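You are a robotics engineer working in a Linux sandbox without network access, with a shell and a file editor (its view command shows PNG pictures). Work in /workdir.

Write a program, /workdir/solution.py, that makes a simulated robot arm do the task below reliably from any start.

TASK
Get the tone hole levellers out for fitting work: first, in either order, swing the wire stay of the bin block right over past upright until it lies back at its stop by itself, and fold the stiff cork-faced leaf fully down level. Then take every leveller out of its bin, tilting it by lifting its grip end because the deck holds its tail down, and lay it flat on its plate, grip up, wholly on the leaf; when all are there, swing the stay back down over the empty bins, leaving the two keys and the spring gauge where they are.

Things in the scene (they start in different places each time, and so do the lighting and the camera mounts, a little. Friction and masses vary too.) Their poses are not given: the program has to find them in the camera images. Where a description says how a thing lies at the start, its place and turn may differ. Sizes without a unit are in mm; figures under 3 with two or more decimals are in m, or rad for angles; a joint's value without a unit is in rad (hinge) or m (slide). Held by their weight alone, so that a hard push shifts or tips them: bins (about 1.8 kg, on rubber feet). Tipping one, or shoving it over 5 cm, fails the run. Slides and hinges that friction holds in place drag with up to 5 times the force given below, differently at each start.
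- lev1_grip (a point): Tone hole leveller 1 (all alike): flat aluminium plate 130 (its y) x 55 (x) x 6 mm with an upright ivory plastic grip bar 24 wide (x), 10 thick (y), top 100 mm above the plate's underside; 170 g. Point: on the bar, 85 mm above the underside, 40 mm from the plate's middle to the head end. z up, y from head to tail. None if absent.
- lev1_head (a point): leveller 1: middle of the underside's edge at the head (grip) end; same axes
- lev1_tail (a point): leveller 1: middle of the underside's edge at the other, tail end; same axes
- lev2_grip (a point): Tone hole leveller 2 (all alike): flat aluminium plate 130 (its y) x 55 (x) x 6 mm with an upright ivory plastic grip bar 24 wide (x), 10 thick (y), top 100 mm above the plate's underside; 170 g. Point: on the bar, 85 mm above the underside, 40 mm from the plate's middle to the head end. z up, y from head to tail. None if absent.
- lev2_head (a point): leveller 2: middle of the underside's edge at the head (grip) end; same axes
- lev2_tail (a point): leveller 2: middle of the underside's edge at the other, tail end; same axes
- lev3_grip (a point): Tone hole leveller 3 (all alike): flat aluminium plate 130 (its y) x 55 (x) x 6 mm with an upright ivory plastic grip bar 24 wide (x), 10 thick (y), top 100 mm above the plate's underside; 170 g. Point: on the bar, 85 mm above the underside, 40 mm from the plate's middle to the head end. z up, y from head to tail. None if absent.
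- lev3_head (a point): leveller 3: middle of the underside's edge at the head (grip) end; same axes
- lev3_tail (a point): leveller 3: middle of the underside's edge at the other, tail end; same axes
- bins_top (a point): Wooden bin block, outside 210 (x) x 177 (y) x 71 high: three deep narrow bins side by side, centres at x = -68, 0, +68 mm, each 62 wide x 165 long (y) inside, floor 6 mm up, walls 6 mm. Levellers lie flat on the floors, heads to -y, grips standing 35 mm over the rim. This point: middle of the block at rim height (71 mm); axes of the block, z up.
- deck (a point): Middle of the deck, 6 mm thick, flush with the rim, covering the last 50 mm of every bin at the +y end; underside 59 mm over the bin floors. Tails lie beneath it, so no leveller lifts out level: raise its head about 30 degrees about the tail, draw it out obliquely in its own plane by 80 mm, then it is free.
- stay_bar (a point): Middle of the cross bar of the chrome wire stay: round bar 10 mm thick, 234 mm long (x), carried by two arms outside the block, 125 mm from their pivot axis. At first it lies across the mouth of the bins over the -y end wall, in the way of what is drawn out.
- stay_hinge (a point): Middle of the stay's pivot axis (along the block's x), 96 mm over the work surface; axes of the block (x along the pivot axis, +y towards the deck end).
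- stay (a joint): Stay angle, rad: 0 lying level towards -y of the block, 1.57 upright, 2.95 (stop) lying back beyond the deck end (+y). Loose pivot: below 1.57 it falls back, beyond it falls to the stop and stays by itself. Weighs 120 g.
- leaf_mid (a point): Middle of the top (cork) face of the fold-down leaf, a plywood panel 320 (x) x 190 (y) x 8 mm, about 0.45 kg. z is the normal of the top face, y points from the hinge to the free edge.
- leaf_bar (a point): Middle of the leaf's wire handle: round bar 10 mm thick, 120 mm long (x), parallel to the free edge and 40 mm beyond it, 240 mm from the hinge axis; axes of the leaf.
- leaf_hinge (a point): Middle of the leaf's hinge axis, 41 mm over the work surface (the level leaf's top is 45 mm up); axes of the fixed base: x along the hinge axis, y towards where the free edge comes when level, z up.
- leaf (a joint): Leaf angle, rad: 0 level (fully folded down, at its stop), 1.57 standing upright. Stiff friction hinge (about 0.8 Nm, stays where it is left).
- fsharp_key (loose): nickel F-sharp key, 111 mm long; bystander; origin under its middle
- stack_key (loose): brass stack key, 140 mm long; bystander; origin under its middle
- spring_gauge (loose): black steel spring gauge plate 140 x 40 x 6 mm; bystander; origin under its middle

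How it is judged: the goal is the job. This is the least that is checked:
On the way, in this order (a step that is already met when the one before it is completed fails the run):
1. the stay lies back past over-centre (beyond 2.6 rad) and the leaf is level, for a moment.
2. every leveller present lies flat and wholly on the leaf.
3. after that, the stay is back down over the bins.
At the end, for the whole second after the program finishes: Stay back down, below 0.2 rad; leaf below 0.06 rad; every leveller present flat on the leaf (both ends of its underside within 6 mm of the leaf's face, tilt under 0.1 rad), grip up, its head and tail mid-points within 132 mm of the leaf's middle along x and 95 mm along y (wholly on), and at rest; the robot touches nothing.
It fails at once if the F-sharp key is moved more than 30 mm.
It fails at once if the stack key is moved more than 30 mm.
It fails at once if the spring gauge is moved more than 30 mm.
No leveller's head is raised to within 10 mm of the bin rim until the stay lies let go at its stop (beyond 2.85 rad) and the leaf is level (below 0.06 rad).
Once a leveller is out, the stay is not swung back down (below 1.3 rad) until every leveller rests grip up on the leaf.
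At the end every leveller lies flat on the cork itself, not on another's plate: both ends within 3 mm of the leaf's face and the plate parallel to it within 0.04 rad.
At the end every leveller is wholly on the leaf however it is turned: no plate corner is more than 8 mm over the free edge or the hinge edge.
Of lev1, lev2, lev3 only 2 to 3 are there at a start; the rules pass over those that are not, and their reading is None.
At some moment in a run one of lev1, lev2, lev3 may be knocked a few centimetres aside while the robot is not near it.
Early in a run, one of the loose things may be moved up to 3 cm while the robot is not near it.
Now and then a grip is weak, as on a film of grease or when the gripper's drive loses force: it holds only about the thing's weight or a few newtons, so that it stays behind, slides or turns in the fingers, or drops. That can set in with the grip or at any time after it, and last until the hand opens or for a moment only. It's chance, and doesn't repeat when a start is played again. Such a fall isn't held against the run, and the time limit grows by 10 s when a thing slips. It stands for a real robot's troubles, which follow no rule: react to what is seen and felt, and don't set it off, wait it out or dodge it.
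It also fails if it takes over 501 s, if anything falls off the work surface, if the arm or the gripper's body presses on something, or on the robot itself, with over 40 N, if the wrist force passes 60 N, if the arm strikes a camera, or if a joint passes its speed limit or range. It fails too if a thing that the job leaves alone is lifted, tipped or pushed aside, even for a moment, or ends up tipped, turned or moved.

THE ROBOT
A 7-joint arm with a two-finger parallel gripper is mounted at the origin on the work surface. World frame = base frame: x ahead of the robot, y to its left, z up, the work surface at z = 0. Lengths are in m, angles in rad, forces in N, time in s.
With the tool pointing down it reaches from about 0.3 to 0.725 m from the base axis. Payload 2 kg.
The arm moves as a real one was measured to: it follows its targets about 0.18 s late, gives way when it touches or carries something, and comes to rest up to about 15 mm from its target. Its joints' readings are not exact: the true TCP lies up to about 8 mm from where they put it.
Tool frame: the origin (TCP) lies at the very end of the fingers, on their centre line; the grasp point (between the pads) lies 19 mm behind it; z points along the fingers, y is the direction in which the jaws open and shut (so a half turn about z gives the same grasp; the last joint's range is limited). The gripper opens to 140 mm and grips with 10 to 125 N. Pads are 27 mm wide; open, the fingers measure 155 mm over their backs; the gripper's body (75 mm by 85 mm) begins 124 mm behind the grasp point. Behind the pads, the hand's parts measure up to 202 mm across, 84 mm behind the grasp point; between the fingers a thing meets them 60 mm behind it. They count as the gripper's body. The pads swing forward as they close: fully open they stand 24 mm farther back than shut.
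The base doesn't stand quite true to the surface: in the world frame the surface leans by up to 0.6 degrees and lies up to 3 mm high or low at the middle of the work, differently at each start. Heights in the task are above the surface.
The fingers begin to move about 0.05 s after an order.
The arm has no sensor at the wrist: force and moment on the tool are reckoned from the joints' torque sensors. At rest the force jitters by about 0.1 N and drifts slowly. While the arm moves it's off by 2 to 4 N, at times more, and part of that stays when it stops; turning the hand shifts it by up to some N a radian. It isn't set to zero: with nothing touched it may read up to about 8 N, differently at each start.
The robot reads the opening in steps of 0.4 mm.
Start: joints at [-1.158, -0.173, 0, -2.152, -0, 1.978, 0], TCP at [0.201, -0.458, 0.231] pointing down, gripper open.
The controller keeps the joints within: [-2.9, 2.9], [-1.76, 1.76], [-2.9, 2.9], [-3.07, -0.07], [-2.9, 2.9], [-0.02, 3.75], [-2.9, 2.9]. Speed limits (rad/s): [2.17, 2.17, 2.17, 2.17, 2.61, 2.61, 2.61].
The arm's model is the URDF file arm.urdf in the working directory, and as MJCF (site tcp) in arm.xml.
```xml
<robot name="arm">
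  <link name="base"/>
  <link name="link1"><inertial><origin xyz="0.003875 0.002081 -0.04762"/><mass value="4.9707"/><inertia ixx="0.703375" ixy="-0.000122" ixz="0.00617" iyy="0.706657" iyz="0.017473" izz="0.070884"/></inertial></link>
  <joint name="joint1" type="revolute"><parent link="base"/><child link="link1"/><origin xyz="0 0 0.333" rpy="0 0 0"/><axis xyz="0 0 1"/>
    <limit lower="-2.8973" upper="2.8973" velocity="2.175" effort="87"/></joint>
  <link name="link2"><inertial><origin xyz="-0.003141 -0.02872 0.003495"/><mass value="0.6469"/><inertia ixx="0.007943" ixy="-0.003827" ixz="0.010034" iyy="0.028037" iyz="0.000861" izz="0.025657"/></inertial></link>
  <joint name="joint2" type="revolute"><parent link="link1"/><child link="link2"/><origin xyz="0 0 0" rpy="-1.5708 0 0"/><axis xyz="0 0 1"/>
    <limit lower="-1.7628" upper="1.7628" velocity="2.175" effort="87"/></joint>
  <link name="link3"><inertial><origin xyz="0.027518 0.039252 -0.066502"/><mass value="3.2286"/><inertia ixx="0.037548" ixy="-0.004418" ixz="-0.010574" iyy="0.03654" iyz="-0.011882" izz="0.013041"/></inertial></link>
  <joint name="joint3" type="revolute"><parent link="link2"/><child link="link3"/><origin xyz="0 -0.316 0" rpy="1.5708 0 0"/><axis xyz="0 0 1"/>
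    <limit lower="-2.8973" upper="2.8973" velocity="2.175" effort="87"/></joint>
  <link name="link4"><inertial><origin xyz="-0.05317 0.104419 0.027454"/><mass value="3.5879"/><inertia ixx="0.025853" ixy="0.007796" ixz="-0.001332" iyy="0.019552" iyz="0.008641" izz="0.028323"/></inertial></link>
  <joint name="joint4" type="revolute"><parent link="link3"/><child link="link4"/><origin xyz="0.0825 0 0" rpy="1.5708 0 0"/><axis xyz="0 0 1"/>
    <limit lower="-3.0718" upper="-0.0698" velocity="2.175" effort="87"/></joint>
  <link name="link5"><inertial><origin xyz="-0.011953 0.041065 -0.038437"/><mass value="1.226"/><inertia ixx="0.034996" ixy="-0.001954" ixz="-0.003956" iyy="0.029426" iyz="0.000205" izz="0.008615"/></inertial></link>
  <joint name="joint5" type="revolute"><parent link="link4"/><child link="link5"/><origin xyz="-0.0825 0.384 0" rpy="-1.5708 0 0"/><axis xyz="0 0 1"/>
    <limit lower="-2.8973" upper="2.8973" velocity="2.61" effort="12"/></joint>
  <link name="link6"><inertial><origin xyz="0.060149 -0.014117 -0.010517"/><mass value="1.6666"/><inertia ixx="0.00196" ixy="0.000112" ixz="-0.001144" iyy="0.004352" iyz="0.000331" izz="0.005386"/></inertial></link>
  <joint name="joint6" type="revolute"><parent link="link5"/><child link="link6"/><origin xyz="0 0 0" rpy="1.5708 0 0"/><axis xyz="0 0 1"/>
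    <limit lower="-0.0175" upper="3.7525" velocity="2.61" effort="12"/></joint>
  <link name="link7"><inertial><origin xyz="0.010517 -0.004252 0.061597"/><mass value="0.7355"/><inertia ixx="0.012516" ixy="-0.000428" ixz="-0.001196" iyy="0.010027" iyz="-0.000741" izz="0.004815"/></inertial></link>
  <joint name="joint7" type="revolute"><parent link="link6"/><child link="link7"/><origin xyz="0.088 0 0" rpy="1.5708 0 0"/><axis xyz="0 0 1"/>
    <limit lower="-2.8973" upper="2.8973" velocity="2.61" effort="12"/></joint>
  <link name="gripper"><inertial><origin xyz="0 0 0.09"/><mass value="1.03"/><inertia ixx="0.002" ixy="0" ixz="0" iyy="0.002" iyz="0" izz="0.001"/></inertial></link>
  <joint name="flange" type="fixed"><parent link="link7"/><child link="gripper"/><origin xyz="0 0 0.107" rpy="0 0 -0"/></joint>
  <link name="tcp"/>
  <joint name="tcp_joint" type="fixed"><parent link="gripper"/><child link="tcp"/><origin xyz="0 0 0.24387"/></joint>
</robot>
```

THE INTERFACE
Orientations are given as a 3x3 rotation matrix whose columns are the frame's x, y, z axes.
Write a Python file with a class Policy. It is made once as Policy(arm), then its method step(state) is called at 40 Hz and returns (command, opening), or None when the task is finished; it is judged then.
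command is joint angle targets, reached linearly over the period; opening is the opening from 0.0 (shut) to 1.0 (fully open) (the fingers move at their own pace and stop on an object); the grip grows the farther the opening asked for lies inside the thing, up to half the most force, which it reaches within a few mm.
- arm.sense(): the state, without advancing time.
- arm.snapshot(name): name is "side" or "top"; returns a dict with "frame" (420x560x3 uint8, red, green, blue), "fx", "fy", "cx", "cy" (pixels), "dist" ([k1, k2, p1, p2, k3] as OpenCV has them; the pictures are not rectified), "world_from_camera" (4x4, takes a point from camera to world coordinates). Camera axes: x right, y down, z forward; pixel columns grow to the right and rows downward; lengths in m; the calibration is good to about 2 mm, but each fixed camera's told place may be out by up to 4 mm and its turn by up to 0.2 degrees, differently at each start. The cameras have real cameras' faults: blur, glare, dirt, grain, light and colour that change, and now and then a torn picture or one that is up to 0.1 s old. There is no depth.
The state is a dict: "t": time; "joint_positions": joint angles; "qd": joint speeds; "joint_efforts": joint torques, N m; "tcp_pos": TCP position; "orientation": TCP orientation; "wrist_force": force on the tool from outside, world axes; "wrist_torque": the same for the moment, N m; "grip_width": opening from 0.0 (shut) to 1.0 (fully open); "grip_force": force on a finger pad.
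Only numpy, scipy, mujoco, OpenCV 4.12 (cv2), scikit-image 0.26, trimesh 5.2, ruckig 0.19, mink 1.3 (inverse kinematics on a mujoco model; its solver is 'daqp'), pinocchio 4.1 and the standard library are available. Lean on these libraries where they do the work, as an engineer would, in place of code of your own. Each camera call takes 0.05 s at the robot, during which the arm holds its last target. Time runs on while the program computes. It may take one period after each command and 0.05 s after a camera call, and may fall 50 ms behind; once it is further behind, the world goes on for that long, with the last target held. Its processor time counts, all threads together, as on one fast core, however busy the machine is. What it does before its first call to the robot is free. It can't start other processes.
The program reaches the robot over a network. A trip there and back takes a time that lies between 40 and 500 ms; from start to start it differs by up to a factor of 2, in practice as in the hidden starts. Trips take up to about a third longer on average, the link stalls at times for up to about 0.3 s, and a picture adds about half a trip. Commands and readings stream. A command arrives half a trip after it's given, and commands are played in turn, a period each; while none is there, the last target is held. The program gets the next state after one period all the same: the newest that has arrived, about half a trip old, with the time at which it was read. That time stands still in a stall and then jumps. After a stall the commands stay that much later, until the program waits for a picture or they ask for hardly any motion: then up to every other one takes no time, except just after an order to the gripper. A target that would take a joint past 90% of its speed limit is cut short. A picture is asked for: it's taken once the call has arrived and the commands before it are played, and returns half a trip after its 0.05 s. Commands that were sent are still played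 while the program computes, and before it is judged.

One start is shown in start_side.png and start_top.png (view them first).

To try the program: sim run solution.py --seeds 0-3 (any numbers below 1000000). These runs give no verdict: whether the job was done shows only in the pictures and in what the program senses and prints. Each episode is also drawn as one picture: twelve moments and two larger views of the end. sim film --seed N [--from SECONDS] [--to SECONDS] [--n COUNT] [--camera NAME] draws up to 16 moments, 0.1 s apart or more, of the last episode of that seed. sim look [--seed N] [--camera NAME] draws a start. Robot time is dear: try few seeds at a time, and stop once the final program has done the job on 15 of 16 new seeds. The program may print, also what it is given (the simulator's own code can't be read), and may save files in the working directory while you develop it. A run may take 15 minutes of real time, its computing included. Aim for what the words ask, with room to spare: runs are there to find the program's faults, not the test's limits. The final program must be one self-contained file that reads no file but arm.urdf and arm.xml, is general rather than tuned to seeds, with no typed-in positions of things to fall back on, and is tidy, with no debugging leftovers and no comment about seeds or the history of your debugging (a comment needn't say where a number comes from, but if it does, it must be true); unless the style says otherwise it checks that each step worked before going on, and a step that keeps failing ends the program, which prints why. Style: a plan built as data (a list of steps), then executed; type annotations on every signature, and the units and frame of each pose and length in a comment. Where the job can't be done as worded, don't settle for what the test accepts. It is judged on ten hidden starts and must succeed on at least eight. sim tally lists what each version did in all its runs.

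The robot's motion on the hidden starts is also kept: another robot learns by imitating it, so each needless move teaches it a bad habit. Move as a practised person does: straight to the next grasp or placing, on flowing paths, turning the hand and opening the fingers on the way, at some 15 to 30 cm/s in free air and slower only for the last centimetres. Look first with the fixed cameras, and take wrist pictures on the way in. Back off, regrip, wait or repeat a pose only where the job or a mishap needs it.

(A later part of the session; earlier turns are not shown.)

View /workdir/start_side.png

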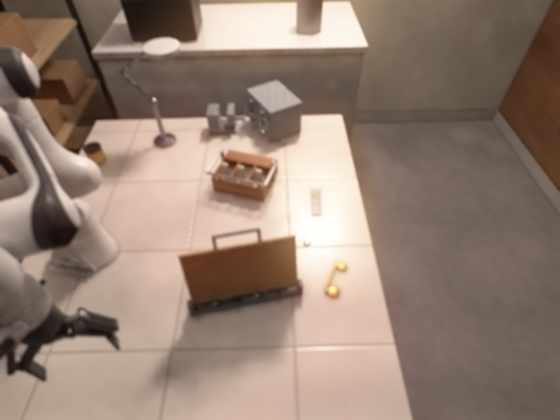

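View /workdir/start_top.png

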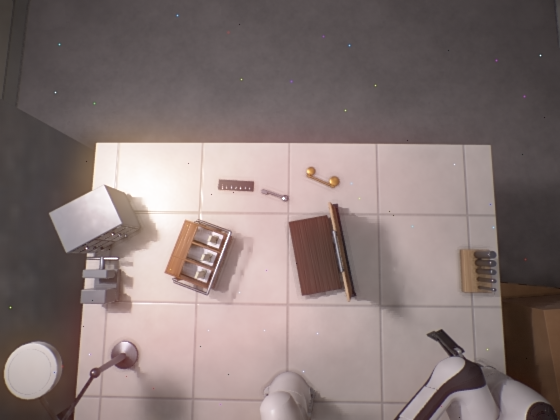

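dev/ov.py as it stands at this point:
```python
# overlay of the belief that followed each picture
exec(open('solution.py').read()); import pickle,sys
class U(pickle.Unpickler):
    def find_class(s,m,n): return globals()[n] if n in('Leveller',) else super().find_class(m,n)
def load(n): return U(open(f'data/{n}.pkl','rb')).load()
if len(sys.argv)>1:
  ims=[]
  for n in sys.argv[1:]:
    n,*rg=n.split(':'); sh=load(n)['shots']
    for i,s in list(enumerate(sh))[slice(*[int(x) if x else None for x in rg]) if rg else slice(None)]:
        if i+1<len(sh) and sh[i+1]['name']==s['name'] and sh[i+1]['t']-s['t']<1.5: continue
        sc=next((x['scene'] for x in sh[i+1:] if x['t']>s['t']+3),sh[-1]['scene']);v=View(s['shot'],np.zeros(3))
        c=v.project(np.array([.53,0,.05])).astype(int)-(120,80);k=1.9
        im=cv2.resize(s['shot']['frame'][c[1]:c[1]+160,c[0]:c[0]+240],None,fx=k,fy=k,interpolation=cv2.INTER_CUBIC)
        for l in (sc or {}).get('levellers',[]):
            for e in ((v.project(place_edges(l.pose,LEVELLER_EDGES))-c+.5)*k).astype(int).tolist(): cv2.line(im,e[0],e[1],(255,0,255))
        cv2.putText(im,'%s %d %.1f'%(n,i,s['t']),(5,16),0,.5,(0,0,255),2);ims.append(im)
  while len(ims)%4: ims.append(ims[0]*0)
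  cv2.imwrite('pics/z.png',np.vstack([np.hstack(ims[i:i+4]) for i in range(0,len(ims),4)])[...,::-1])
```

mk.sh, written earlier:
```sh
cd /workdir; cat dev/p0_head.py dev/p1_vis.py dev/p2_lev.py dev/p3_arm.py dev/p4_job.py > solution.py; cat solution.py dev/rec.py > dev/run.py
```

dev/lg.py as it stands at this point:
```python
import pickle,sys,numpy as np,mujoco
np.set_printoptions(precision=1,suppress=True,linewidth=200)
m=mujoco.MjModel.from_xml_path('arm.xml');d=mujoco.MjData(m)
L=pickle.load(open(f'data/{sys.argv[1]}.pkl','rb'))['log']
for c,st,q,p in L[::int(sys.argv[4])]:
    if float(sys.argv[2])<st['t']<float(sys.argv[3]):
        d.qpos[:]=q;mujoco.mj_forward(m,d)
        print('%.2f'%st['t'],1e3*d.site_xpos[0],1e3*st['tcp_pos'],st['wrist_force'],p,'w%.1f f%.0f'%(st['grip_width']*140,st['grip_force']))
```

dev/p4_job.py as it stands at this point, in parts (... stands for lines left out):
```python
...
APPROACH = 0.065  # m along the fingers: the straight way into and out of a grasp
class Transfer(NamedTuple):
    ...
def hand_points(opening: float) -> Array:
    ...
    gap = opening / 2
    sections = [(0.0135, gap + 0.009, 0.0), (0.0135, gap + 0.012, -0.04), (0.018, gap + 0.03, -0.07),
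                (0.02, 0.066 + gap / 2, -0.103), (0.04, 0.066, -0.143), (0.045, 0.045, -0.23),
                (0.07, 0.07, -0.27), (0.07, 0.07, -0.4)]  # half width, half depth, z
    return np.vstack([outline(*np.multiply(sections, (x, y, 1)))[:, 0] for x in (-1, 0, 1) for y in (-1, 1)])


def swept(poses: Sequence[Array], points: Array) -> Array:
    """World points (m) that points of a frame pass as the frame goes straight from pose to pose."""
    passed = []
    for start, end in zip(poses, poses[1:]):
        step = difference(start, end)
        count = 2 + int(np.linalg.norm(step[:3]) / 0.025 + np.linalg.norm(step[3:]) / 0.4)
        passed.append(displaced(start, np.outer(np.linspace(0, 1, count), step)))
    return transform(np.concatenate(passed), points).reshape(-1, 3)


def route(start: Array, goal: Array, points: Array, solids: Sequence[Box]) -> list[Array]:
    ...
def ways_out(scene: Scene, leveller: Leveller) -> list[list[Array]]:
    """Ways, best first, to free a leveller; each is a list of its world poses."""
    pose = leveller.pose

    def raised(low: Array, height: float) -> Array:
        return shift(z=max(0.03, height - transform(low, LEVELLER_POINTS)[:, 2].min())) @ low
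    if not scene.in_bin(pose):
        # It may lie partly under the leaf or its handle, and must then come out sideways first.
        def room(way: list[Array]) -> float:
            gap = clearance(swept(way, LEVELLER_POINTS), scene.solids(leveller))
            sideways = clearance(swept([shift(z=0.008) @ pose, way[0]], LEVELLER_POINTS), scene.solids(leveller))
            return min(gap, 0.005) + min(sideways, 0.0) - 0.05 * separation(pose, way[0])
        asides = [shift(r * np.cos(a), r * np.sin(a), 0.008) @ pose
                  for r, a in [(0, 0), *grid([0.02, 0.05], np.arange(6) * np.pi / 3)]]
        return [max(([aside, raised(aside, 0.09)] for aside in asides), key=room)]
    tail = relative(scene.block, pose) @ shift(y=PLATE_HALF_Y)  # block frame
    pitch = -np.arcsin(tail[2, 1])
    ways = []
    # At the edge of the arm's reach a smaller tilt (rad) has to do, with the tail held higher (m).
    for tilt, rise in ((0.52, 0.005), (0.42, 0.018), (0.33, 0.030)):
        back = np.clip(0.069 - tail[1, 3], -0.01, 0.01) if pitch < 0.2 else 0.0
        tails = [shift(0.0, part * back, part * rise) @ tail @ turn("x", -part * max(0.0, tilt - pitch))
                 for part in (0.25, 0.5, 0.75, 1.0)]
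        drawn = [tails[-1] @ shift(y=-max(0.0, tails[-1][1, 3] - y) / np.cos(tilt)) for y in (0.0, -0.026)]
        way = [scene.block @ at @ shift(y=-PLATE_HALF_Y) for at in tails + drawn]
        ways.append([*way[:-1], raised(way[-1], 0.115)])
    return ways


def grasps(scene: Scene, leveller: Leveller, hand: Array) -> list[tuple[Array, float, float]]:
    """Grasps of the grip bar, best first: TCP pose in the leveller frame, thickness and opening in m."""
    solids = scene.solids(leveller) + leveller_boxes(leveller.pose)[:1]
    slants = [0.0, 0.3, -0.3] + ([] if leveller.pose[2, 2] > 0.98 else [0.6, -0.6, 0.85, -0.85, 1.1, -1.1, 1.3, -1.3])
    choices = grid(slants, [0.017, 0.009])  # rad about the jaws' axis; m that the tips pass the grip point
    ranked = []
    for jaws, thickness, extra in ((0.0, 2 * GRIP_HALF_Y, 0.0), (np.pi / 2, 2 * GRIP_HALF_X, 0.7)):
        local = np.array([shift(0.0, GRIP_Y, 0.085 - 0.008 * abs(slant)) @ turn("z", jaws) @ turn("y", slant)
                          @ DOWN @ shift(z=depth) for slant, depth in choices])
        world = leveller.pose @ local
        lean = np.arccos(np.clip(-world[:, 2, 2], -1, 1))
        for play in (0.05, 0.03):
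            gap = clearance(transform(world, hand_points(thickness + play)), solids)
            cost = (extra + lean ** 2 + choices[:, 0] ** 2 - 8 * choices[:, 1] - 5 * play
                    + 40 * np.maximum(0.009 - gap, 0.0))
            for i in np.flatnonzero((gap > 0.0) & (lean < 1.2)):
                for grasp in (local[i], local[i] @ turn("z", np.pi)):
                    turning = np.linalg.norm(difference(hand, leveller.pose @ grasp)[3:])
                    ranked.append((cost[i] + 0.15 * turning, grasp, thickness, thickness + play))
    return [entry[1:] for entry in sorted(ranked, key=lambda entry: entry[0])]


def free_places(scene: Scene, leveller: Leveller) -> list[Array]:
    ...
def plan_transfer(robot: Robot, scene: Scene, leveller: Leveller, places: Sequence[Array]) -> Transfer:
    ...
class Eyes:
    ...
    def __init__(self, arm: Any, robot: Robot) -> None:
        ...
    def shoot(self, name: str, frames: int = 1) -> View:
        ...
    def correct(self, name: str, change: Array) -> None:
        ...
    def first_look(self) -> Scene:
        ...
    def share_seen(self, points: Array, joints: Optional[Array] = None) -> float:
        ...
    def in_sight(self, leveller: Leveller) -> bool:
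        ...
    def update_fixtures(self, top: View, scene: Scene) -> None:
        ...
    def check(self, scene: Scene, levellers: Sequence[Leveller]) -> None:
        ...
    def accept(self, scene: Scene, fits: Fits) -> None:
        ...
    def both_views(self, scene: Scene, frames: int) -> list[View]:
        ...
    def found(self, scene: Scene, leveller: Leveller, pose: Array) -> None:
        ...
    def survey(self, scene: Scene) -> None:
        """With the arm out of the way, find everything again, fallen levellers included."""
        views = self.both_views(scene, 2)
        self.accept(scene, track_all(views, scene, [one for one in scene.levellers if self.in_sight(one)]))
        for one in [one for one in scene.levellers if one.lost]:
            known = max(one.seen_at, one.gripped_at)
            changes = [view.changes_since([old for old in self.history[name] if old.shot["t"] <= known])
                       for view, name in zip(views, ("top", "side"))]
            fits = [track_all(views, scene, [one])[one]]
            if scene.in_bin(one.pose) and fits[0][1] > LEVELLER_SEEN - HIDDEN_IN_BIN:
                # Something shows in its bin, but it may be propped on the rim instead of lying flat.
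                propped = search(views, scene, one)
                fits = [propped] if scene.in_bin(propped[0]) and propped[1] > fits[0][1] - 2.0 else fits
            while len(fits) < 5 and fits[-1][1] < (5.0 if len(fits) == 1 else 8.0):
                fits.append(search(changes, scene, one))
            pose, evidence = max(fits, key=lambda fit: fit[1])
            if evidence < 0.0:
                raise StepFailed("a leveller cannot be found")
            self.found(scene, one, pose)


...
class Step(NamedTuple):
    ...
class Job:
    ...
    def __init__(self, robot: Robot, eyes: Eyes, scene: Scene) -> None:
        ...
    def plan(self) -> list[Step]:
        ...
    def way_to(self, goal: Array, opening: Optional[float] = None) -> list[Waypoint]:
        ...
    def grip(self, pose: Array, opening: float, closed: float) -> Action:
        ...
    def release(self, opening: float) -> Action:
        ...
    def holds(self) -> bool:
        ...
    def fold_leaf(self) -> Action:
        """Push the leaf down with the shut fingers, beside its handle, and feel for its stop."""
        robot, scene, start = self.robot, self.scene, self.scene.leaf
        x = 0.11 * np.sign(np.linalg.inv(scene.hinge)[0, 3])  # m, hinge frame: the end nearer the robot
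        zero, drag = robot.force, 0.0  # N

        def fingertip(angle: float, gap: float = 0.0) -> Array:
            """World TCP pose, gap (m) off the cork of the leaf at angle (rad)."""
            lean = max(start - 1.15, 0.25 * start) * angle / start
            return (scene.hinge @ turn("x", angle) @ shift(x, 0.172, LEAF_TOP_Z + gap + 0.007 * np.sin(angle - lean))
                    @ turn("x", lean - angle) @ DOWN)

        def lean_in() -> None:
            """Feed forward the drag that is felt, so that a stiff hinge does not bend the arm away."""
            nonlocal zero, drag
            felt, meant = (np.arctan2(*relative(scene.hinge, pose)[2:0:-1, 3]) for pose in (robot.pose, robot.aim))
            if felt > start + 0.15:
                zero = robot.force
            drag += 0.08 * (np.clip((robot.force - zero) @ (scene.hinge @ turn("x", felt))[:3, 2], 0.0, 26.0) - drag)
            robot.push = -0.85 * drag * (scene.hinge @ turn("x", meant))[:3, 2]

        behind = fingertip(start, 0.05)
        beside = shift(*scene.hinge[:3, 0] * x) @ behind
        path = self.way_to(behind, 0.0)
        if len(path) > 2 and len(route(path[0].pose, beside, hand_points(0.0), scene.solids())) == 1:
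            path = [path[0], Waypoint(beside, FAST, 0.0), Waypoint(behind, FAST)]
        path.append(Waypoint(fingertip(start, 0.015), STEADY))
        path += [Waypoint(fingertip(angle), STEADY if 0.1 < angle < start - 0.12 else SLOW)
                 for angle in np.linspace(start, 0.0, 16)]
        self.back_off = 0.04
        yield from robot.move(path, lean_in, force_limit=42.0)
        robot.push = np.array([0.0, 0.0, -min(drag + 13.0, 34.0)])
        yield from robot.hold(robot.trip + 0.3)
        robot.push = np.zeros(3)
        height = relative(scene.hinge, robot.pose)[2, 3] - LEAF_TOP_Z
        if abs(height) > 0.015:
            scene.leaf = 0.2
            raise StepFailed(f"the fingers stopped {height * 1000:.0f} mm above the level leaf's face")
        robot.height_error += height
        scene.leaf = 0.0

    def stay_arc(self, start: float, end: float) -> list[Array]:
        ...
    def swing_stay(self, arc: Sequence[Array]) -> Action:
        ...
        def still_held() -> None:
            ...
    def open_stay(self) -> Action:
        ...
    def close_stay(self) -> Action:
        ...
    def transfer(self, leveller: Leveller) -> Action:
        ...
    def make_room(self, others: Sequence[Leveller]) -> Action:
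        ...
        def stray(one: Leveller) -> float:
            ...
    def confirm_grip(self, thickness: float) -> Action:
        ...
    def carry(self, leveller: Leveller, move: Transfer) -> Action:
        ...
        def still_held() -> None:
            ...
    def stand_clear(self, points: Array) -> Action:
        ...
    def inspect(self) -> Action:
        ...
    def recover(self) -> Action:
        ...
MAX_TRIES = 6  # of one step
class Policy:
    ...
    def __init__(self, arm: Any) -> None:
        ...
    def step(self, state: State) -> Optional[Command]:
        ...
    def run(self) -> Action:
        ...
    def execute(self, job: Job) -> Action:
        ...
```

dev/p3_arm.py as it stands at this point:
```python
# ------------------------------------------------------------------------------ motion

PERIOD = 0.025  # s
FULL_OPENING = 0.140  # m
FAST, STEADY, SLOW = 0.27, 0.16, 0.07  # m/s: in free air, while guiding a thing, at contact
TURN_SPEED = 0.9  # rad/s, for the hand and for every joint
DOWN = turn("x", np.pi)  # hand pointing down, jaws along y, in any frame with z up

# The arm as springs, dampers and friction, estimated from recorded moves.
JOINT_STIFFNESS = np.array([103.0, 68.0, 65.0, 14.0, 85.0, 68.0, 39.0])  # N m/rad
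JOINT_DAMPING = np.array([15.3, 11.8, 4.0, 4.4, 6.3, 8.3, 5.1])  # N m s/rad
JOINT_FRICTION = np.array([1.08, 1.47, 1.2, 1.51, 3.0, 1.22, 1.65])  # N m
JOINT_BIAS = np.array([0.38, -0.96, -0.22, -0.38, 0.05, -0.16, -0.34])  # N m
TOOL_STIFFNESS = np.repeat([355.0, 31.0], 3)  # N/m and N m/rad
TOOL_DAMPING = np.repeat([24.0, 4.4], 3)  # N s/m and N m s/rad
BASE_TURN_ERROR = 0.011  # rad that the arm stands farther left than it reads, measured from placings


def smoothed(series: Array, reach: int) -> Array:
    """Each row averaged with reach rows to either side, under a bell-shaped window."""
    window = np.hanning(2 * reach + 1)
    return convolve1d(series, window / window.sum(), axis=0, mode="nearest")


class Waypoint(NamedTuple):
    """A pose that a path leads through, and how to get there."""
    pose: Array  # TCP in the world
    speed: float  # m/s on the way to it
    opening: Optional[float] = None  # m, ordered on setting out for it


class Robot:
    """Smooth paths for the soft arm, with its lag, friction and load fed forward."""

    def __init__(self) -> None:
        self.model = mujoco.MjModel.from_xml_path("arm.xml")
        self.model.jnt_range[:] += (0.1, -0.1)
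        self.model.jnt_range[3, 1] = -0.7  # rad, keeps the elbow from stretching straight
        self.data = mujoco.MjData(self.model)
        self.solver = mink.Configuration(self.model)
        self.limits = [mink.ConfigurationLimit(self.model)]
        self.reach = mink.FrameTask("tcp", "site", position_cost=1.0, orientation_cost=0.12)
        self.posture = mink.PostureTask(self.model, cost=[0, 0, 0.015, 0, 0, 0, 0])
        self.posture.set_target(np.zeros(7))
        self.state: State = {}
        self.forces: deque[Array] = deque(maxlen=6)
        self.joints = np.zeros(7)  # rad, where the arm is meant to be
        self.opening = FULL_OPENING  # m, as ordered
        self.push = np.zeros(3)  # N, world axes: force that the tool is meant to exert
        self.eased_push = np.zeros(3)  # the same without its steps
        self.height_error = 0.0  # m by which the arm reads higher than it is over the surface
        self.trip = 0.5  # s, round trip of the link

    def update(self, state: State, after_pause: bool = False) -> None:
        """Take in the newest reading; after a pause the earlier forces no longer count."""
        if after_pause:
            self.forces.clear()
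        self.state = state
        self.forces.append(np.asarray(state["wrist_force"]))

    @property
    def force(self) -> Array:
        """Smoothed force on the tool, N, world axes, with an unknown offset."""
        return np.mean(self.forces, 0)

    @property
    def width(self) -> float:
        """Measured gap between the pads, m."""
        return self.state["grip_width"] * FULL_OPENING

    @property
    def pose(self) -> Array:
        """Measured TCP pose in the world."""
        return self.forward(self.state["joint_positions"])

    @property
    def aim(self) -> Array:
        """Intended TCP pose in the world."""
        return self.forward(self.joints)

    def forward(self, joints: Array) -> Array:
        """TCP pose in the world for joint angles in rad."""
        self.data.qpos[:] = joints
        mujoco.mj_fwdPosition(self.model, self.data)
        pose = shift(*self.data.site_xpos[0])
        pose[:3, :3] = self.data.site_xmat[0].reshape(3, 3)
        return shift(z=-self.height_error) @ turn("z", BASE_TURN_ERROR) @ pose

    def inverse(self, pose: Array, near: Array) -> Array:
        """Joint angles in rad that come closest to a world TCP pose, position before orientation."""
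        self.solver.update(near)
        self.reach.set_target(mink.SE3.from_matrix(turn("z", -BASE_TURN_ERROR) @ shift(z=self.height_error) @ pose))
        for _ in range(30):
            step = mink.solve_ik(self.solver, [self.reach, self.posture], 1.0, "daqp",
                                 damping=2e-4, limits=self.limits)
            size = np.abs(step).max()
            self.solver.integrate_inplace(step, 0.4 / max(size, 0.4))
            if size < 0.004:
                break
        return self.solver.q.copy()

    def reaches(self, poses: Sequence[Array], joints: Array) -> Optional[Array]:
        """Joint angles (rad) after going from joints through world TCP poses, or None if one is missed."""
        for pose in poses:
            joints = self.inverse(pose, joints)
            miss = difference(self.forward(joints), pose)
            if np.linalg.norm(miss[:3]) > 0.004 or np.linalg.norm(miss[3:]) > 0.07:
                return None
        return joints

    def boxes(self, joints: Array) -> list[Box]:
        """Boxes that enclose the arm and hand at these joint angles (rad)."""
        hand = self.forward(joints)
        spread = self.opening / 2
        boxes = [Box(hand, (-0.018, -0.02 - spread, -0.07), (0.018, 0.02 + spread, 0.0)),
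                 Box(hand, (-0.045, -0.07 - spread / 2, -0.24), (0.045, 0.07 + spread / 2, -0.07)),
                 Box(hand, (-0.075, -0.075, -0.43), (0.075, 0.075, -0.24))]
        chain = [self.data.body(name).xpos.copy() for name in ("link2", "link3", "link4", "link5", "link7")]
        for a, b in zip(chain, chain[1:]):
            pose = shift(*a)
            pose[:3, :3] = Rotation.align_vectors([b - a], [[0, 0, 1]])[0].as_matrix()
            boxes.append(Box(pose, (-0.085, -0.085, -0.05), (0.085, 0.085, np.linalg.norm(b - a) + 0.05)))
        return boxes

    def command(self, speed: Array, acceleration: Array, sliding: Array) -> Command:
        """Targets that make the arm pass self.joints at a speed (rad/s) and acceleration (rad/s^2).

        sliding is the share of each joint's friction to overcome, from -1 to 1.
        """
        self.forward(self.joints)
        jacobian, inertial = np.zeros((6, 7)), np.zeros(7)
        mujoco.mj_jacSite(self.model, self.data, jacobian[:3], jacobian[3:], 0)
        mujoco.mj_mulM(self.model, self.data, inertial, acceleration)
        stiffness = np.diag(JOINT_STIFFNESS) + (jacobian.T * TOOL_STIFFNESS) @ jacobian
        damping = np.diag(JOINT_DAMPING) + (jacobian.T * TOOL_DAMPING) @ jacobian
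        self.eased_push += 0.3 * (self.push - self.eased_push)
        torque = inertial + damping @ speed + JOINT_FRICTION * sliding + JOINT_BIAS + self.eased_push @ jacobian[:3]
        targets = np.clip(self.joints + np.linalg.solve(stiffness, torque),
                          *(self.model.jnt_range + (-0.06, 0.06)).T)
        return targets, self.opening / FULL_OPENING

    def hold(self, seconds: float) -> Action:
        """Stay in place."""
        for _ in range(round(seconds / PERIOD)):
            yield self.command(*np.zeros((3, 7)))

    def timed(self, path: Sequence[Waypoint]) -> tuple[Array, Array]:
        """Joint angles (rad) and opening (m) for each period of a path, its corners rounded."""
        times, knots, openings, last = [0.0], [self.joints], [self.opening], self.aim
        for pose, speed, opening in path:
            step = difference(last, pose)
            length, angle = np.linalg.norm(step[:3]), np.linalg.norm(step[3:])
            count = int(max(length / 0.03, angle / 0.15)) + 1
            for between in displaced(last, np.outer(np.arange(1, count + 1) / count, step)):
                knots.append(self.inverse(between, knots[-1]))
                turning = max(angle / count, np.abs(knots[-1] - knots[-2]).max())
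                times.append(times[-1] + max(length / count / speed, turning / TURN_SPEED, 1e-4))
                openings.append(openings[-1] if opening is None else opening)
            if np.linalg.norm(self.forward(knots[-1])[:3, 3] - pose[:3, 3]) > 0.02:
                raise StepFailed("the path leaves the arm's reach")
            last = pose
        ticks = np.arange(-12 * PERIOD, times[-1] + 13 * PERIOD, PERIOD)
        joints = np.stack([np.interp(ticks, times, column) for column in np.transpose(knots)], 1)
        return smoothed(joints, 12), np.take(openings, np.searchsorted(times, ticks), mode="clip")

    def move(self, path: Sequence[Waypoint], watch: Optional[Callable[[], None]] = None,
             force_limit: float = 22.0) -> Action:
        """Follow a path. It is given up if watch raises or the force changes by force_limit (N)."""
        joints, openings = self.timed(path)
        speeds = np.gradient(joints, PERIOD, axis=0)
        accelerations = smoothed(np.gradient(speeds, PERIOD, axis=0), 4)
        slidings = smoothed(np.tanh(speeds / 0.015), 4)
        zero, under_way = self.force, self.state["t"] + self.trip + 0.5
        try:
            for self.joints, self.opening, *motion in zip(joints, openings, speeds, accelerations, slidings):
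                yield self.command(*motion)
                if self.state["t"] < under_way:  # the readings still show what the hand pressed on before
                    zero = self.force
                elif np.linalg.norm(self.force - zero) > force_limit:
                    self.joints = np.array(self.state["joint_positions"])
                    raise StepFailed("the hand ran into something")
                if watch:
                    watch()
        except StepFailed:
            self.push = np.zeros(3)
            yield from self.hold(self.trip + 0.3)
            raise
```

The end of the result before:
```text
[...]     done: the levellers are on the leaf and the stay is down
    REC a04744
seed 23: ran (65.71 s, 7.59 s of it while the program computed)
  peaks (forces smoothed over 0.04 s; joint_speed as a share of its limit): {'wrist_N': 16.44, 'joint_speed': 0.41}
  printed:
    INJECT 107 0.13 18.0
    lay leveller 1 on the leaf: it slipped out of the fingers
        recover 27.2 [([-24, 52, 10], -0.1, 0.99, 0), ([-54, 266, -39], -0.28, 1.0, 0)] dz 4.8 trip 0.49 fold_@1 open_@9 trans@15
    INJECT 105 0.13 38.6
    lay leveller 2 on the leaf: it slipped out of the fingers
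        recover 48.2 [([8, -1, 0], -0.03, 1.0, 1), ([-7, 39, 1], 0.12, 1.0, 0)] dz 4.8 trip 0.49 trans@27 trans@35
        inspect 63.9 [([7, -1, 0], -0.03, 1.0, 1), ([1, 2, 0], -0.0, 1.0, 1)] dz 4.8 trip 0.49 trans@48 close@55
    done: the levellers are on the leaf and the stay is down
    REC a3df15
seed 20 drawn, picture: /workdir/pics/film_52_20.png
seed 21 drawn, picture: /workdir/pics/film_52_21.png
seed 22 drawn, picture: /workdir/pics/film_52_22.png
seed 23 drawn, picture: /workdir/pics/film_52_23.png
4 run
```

```bash
cd /workdir; python3 dev/ov.py i_20:7:18 i_21:3:6; python3 dev/lg.py i_20 97 103 5; sim film --seed 20 --from 97.5 --to 102 --n 8 --camera side; cp $(ls -t pics/part* | head -1) pics/p.png
```

View /workdir/pics/z.png

View /workdir/pics/p.png

```text
picture: /workdir/pics/part_3_20.png
Traceback (most recent call last):
  File "/workdir/dev/lg.py", line 4, in <module>
    L=pickle.load(open(f'data/{sys.argv[1]}.pkl','rb'))['log']
      ~~~~~~~~~~~^^^^^^^^^^^^^^^^^^^^^^^^^^^^^^^^^^^^^^
ModuleNotFoundError: No module named 'program'
```

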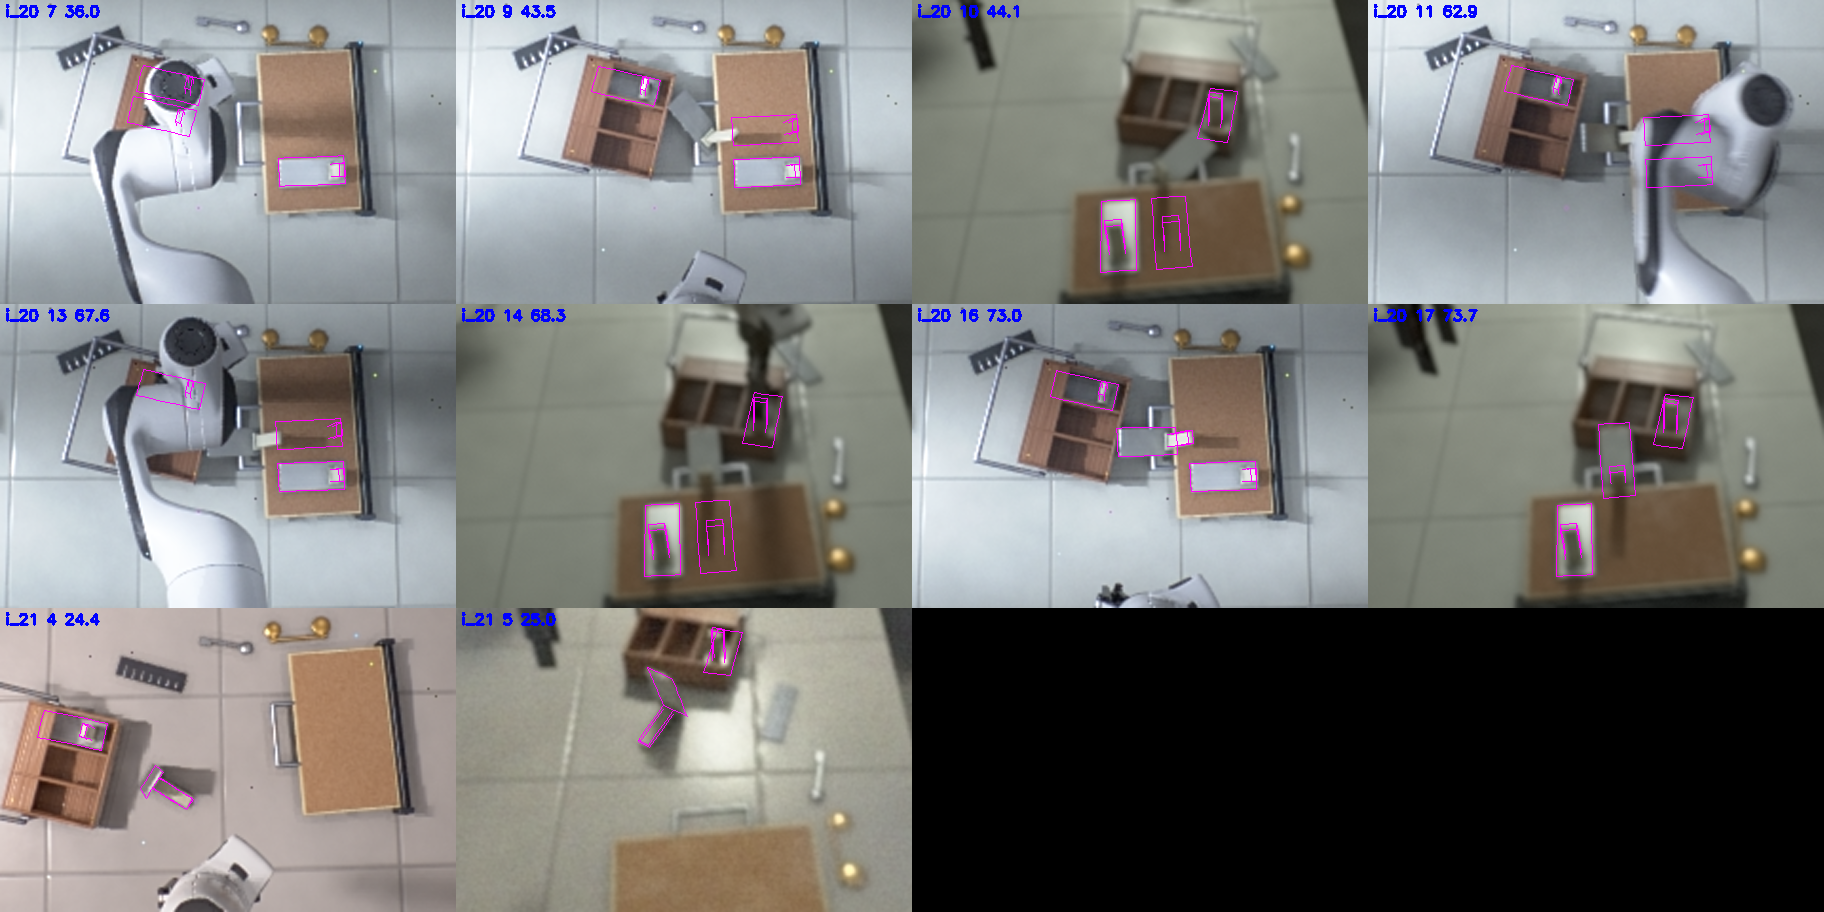

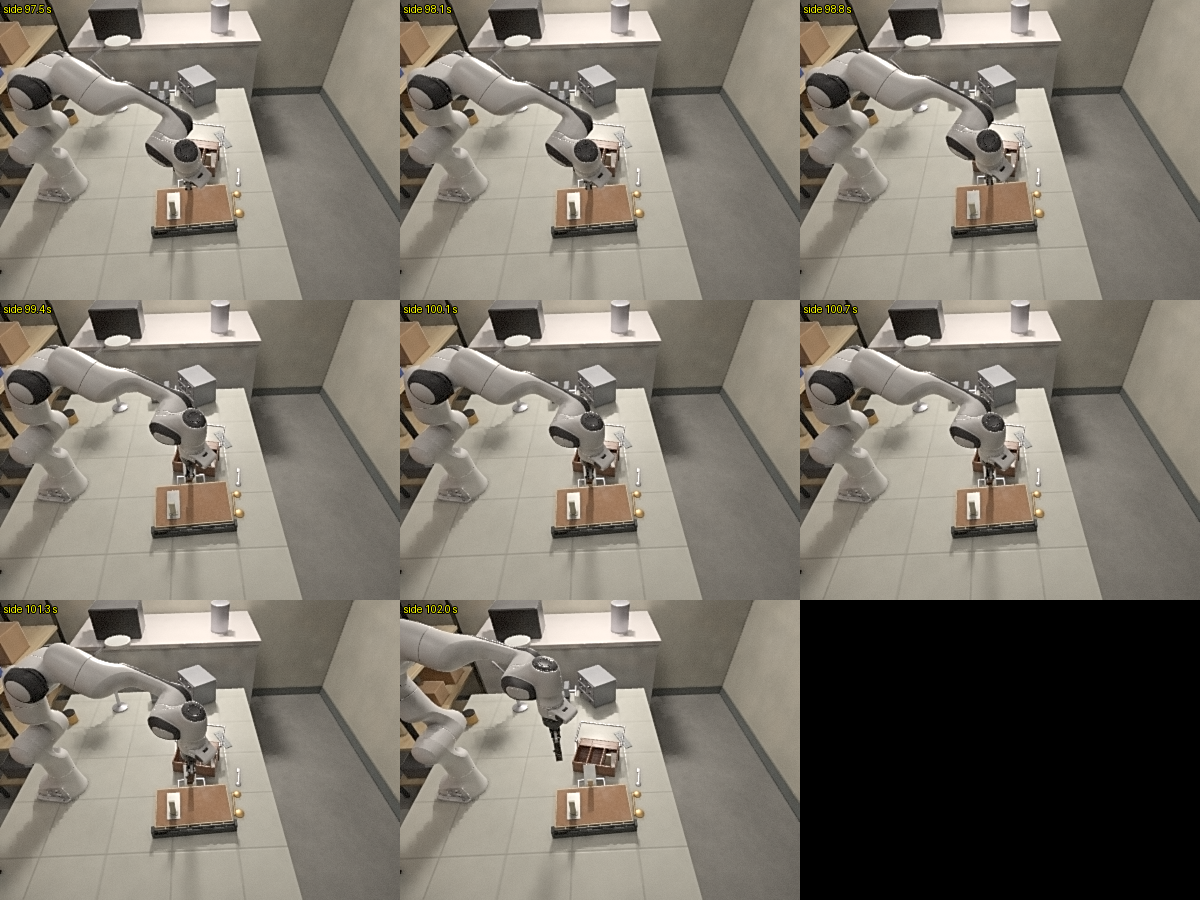

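```bash
cd /workdir; cat > dev/lg.py <<'E'
import sys;A=sys.argv[:];del sys.argv[1:];exec(open('dev/ov.py').read())
np.set_printoptions(precision=1,suppress=True,linewidth=200);r=Robot()
for c,st,q,p in load(A[1])['log'][::int(A[4])]:
    if float(A[2])<st['t']<float(A[3]):
        print('%.2f'%st['t'],1e3*r.forward(q)[:3,3],1e3*r.forward(st['joint_positions'])[:3,3],st['wrist_force'],p,'w%.1f f%.0f'%(st['grip_width']*140,st['grip_force']))
E
python3 dev/lg.py i_20 58.5 63 6; cat > dev/t8.py <<'E'
exec(open('dev/ov.py').read());np.set_printoptions(precision=3,suppress=True,linewidth=200);r=Robot()
sh=load('i_20')['shots'];S=Scene(**sh[-1]['scene']);l=S.levellers[1]
for p in [l.pose]+ways_out(S,l)[0]: print(transform(relative(S.hinge,p),np.array([[0,-.065,0],[0,.065,0]])).ravel())
sh=load('i_21')['shots'];S=Scene(**sh[-1]['scene']);l=S.levellers[0];r.joints=sh[-1]['q']
for g,t,o in grasps(S,l,r.aim)[:12]:
    q=r.reaches([l.pose@g],r.joints);print(g[:3,2],t,o,q,None if q is None else [r.reaches([T@g],q) is not None for T in free_places(S,l)[::6]])
E
python3 dev/t8.py
```

```text
58.63 [564.  -75.6 103. ] [562.  -92.5 132.5] [-1.  -4.8  3. ] [0. 0. 0.] w60.1 f0
58.77 [564.  -75.4 102.5] [561.2 -86.3 117.7] [-0.9 -3.5  1.7] [0. 0. 0.] w60.1 f0
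58.93 [564.  -75.4 102.5] [560.1 -81.4 107.2] [-0.1 -4.1  1.9] [0. 0. 0.] w60.1 f0
59.08 [564.  -75.4 102.5] [559.7 -78.6 101.7] [-0.7 -3.3  2.9] [0. 0. 0.] w49.9 f0
59.23 [564.  -75.4 102.5] [560.  -77.4 100.7] [-1.8 -5.8  4.5] [0. 0. 0.] w12.9 f9
59.38 [564.  -75.4 102.5] [560.6 -76.9 101.8] [-1.5 -4.2  2.3] [0. 0. 0.] w7.0 f65
59.53 [564.  -75.4 102.6] [560.6 -76.9 101.8] [-1.8 -4.1  2.5] [0.  0.  1.7] w7.0 f65
59.68 [564.1 -75.4 107.4] [560.6 -76.9 101.8] [-1.6 -4.1  2.6] [0.  0.  1.7] w7.0 f65
59.83 [564.7 -75.6 127.8] [560.6 -76.9 101.8] [-1.7 -4.   2.6] [0.  0.  1.7] w7.0 f65
59.98 [565.  -79.2 155.7] [560.6 -76.9 101.8] [-1.6 -4.1  2.6] [0.  0.  1.7] w7.0 f65
60.12 [565.9 -91.  170.1] [561.5 -77.  102.7] [-1.8 -2.7 -0.3] [0.  0.  1.7] w7.0 f65
60.27 [ 567.9 -108.5  173.1] [564.3 -77.6 112.5] [-0.9 -1.8 -9.2] [0.  0.  1.7] w7.0 f64
60.43 [ 570.2 -126.7  174.7] [563.2 -74.8 129.2] [-0.  -0.8 -9.7] [0.  0.  1.7] w7.0 f64
60.58 [ 572.5 -144.9  176.2] [561.2 -77.3 147.8] [ -2.9  -0.7 -12.1] [0.  0.  1.7] w7.0 f67
60.73 [ 574.8 -163.1  177.9] [560.3 -80.7 152.1] [ -2.9   2.  -12.6] [0.  0.  1.7] w7.0 f83
60.88 [ 577.1 -180.5  178.6] [560.9 -83.3 151.6] [-5.6  6.  -8.9] [0.  0.  1.7] w7.0 f98
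61.02 [ 578.9 -192.5  171.9] [561.2 -85.9 151.3] [ -4.5  11.8 -14.8] [0.  0.  1.7] w7.0 f112
61.18 [ 579.7 -196.3  154. ] [562.1 -88.3 151. ] [ -6.1  14.3 -16.8] [0.  0.  1.7] w7.4 f138
61.33 [ 579.6 -196.5  134.4] [562.8 -90.1 150.6] [ -5.1  16.8 -14.4] [0.  0.  1.7] w7.4 f159
61.48 [ 579.5 -196.5  120.8] [564.4 -92.2 149.6] [-8.7 19.  -8.8] [0.  0.  1.7] w7.8 f181
61.63 [ 579.4 -196.4  112.7] [565.9 -90.8 143.2] [-8.3 21.6 -6. ] [0.  0.  1.7] w7.4 f170
61.77 [ 579.4 -196.4  109.7] [568.2 -89.9 132.1] [-6.  21.2 -3.7] [0.  0.  1.7] w7.4 f148
61.93 [ 579.4 -196.4  109.4] [569.5 -87.6 121.4] [-6.5 24.1  0.7] [0.  0.  1.7] w7.4 f130
62.08 [ 579.4 -196.4  109.4] [570.3 -85.8 114.5] [-5.5 25.3  1.1] [0. 0. 0.] w7.4 f124
[-0.003  0.193 -0.013 -0.004  0.312  0.04 ]
[-0.003  0.193 -0.005 -0.004  0.312  0.048]
[-0.003  0.193  0.049 -0.004  0.312  0.102]
```

```bash
cd /workdir; python3 - <<'E'
p='dev/p4_job.py';s=open(p).read()
s=s.replace("points: Array) -> Array:\n    \"\"\"World points (m) that points of a frame pass as the frame goes straight from pose to pose.","points: Array, spacing: float = 0.025) -> Array:\n    \"\"\"World points, spacing (m) apart, that points of a frame pass as it goes straight from pose to pose.").replace("step[:3]) / 0.025 +","step[:3]) / spacing +")
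a=s.index("        def room(way");b=s.index("    tail = relative(scene.block")
s=s[:a]+'''        def room(aside: Array) -> float:
            sideways, upwards = (clearance(swept(leg, LEVELLER_POINTS, 0.005), scene.solids(leveller))
                                 for leg in ([asides[0], aside], [aside, raised(aside, 0.09)]))
            return 2 * min(sideways, 0.0) + min(upwards, 0.008) - 0.05 * separation(asides[0], aside)
        slides = [(r * np.cos(a), r * np.sin(a)) for r, a in grid([0.025, 0.05], np.arange(4) * np.pi / 2)]  # m
        asides = [shift(z=0.008) @ slid for slid in [pose] + [pose @ shift(*slide) for slide in slides]
                  + [shift(*slide) @ pose for slide in slides]]
        aside = asides[0] if room(asides[0]) > 0.006 else max(asides, key=room)
        return [[aside, raised(aside, 0.09)]]
'''+s[b:]
a=s.index("    slants = [0.0");b=s.index("    ranked = []")
s=s[:a]+'''    # Slant about the jaws' axis (rad), depth by which the tips pass the bar's axis (m), height on the bar (m).
    choices = grid([0.0, 0.3, -0.3], [0.017, 0.009], [0.085])
    if leveller.pose[2, 2] < 0.98:
        slants = np.outer([-1, 1], [0.6, 0.8, 1.0, 1.2]).ravel()
        choices = np.vstack([choices, grid(slants, [0.017, 0.009, 0.004, 0.0], [0.078, 0.06])])
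'''+s[b:]
s=s.replace("0.085 - 0.008 * abs(slant))","height)").replace("for slant, depth in choices","for slant, depth, height in choices").replace("- 8 * choices[:, 1] - 5 * play","- 25 * choices[:, 1] - 3 * choices[:, 2] - 5 * play")
s=s.replace('''                fits.append(search(changes, scene, one))
''','''                best = max(fits, key=lambda fit: fit[1])
                fits.append(search(changes, scene, one))
                if separation(fits[-1][0], best[0]) < 0.01:
                    break
''')
s=s.replace("lean = max(start - 1.15,","lean = max(start - 1.05,").replace("shift(x, 0.172,","shift(x, 0.175,").replace("lean_in, force_limit=42.0)","lean_in, force_limit=42.0, stray_limit=0.1)")
open(p,'w').write(s)
p='dev/p3_arm.py';s=open(p).read()
s=s.replace('''force_limit: float = 22.0) -> Action:
        """Follow a path. It is given up if watch raises or the force changes by force_limit (N)."""''','''force_limit: float = 22.0, stray_limit: float = 0.04) -> Action:
        """Follow a path.

        It is given up if watch raises, if the force changes by force_limit (N), or if the hand is
        farther than stray_limit (m) from everywhere it was lately meant to be.
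        """''').replace("        try:\n            for self.joints","        lately: deque[Array] = deque(maxlen=round((self.trip + 1.0) / PERIOD))\n        try:\n            for self.joints").replace('''                if self.state["t"] < under_way''','''                lately.append(self.aim[:3, 3])
                stray = np.linalg.norm(np.array(lately) - self.pose[:3, 3], axis=1).min()
                if self.state["t"] < under_way''').replace("> force_limit:","> force_limit or stray > stray_limit:")
open(p,'w').write(s)
E
sh dev/mk.sh; python3 dev/t8.py; cat > dev/t9.py <<'E'
exec(open('dev/ov.py').read());import time,glob,collections
r=Robot();rng=np.random.default_rng(0);C=collections.Counter();T=[]
print('drag',[round(float(max(np.linalg.norm(l[3][:2]) for l in load(f[5:-4])['log'])/.85),1) for f in glob.glob('data/[bi]_*')])
for n in ('i_20','i_21','i_22','i_23','b_17','b_3','b_4','b_6'):
    sh=load(n)['shots'];S=Scene(**sh[2]['scene']);l=S.levellers[1];S.levellers[0].pose=S.hinge@shift(S.levellers[0].slot_x,.105,.004)
    w=ways_out(S,l)[0];goal=S.hinge@shift(l.slot_x,.105,.07);tr=w[3:]+list(displaced(w[-1],np.outer(np.linspace(0,1,6),difference(w[-1],goal))));D=DropModel(S.solids(l))
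    q=r.inverse(shift(.31,0,.28)@DOWN,sh[2]['q'])
    for k in range(22):
        l.pose=D.fall(tr[rng.integers(len(tr))],rng.normal(size=6)*(.1,.1,0,5,5,2)+(0,-.2,0,0,0,0));r.joints=q
        kind=('bin ' if S.in_bin(l.pose) else '')+('up' if l.pose[2,2]>.98 else 'lean' if l.pose[2,2]>.6 else 'side' if abs(l.pose[2,0])>.6 else 'head' if l.pose[2,1]>.6 else 'other');t=time.time()
        try: plan_transfer(r,S,l,free_places(S,l));C[kind,1]+=1
        except StepFailed: C[kind,0]+=1
        T.append(time.time()-t)
print(sorted(C.items()),np.percentile(T,[50,90,100]))
E
OMP_NUM_THREADS=1 python3 dev/t9.py
```

```text
[-0.003  0.193 -0.013 -0.004  0.312  0.04 ]
[-0.003  0.216  0.005 -0.004  0.335  0.058]
[-0.003  0.216  0.049 -0.004  0.335  0.102]
[ 0.    -0.841 -0.54 ] 0.024 0.07400000000000001 [-0.076  0.079 -0.007 -2.684  1.67   2.48  -2.591] [True, True, True, True, True, True, False, False, False]
[ 0.    -0.841 -0.54 ] 0.024 0.07400000000000001 [-0.068  0.091 -0.007 -2.677  1.684  2.482 -2.6  ] [True, True, True, True, True, True, False, False, False]
[ 0.    -0.932 -0.362] 0.024 0.07400000000000001 [ 0.081  0.029 -0.006 -2.663  1.443  2.695 -2.237] [True, True, True, True, True, False, False, False, False]
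[ 0.    -0.717 -0.697] 0.024 0.07400000000000001 [-0.226  0.19  -0.021 -2.679  1.718  2.233 -2.797] [True, True, True, True, True, True, True, False, False]
[ 0.    -0.841 -0.54 ] 0.024 0.054 [-0.076  0.079 -0.007 -2.684  1.67   2.48  -2.591] [True, True, True, True, True, True, False, False, False]
[ 0.    -0.932 -0.362] 0.024 0.07400000000000001 [ 0.086  0.043 -0.006 -2.655  1.461  2.698 -2.251] [True, True, True, True, True, False, False, False, False]
[ 0.    -0.841 -0.54 ] 0.024 0.054 [-0.068  0.091 -0.007 -2.677  1.684  2.482 -2.6  ] [True, True, True, True, True, True, False, False, False]
[ 0.    -0.932 -0.362] 0.024 0.07400000000000001 [ 0.04   0.018 -0.007 -2.688  1.439  2.68  -2.274] [True, True, True, True, True, False, False, False, False]
[ 0.    -0.841 -0.54 ] 0.024 0.07400000000000001 [-0.077  0.079 -0.005 -2.684  1.67   2.48   0.551] [True, True, True, False, False, False, False, False, False]
[ 0.    -0.932 -0.362] 0.024 0.054 [ 0.081  0.029 -0.006 -2.663  1.443  2.695 -2.237] [True, True, True, True, True, False, False, False, False]
[ 0.    -0.841 -0.54 ] 0.024 0.07400000000000001 [-0.07   0.091 -0.005 -2.677  1.684  2.482  0.542] [True, True, True, False, False, False, False, False, False]
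[ 0.    -0.717 -0.697] 0.024 0.054 [-0.226  0.19  -0.021 -2.679  1.718  2.233 -2.797] [True, True, True, True, True, True, True, False, False]
drag [1.6, 2.6, 2.3, 1.6, 3.1, 2.5, 1.1, 3.8, 1.7, 4.3, 3.9, 1.9, 3.8, 2.3]
[(('bin lean', 1), 11), (('bin other', 1), 2), (('bin side', 0), 1), (('bin up', 1), 18), (('head', 0), 1), (('head', 1), 7), (('lean', 1), 35), (('other', 0), 5), (('side', 0), 7), (('side', 1), 8), (('up', 1), 81)] [0.02447438 0.12727416 0.20900249]
```

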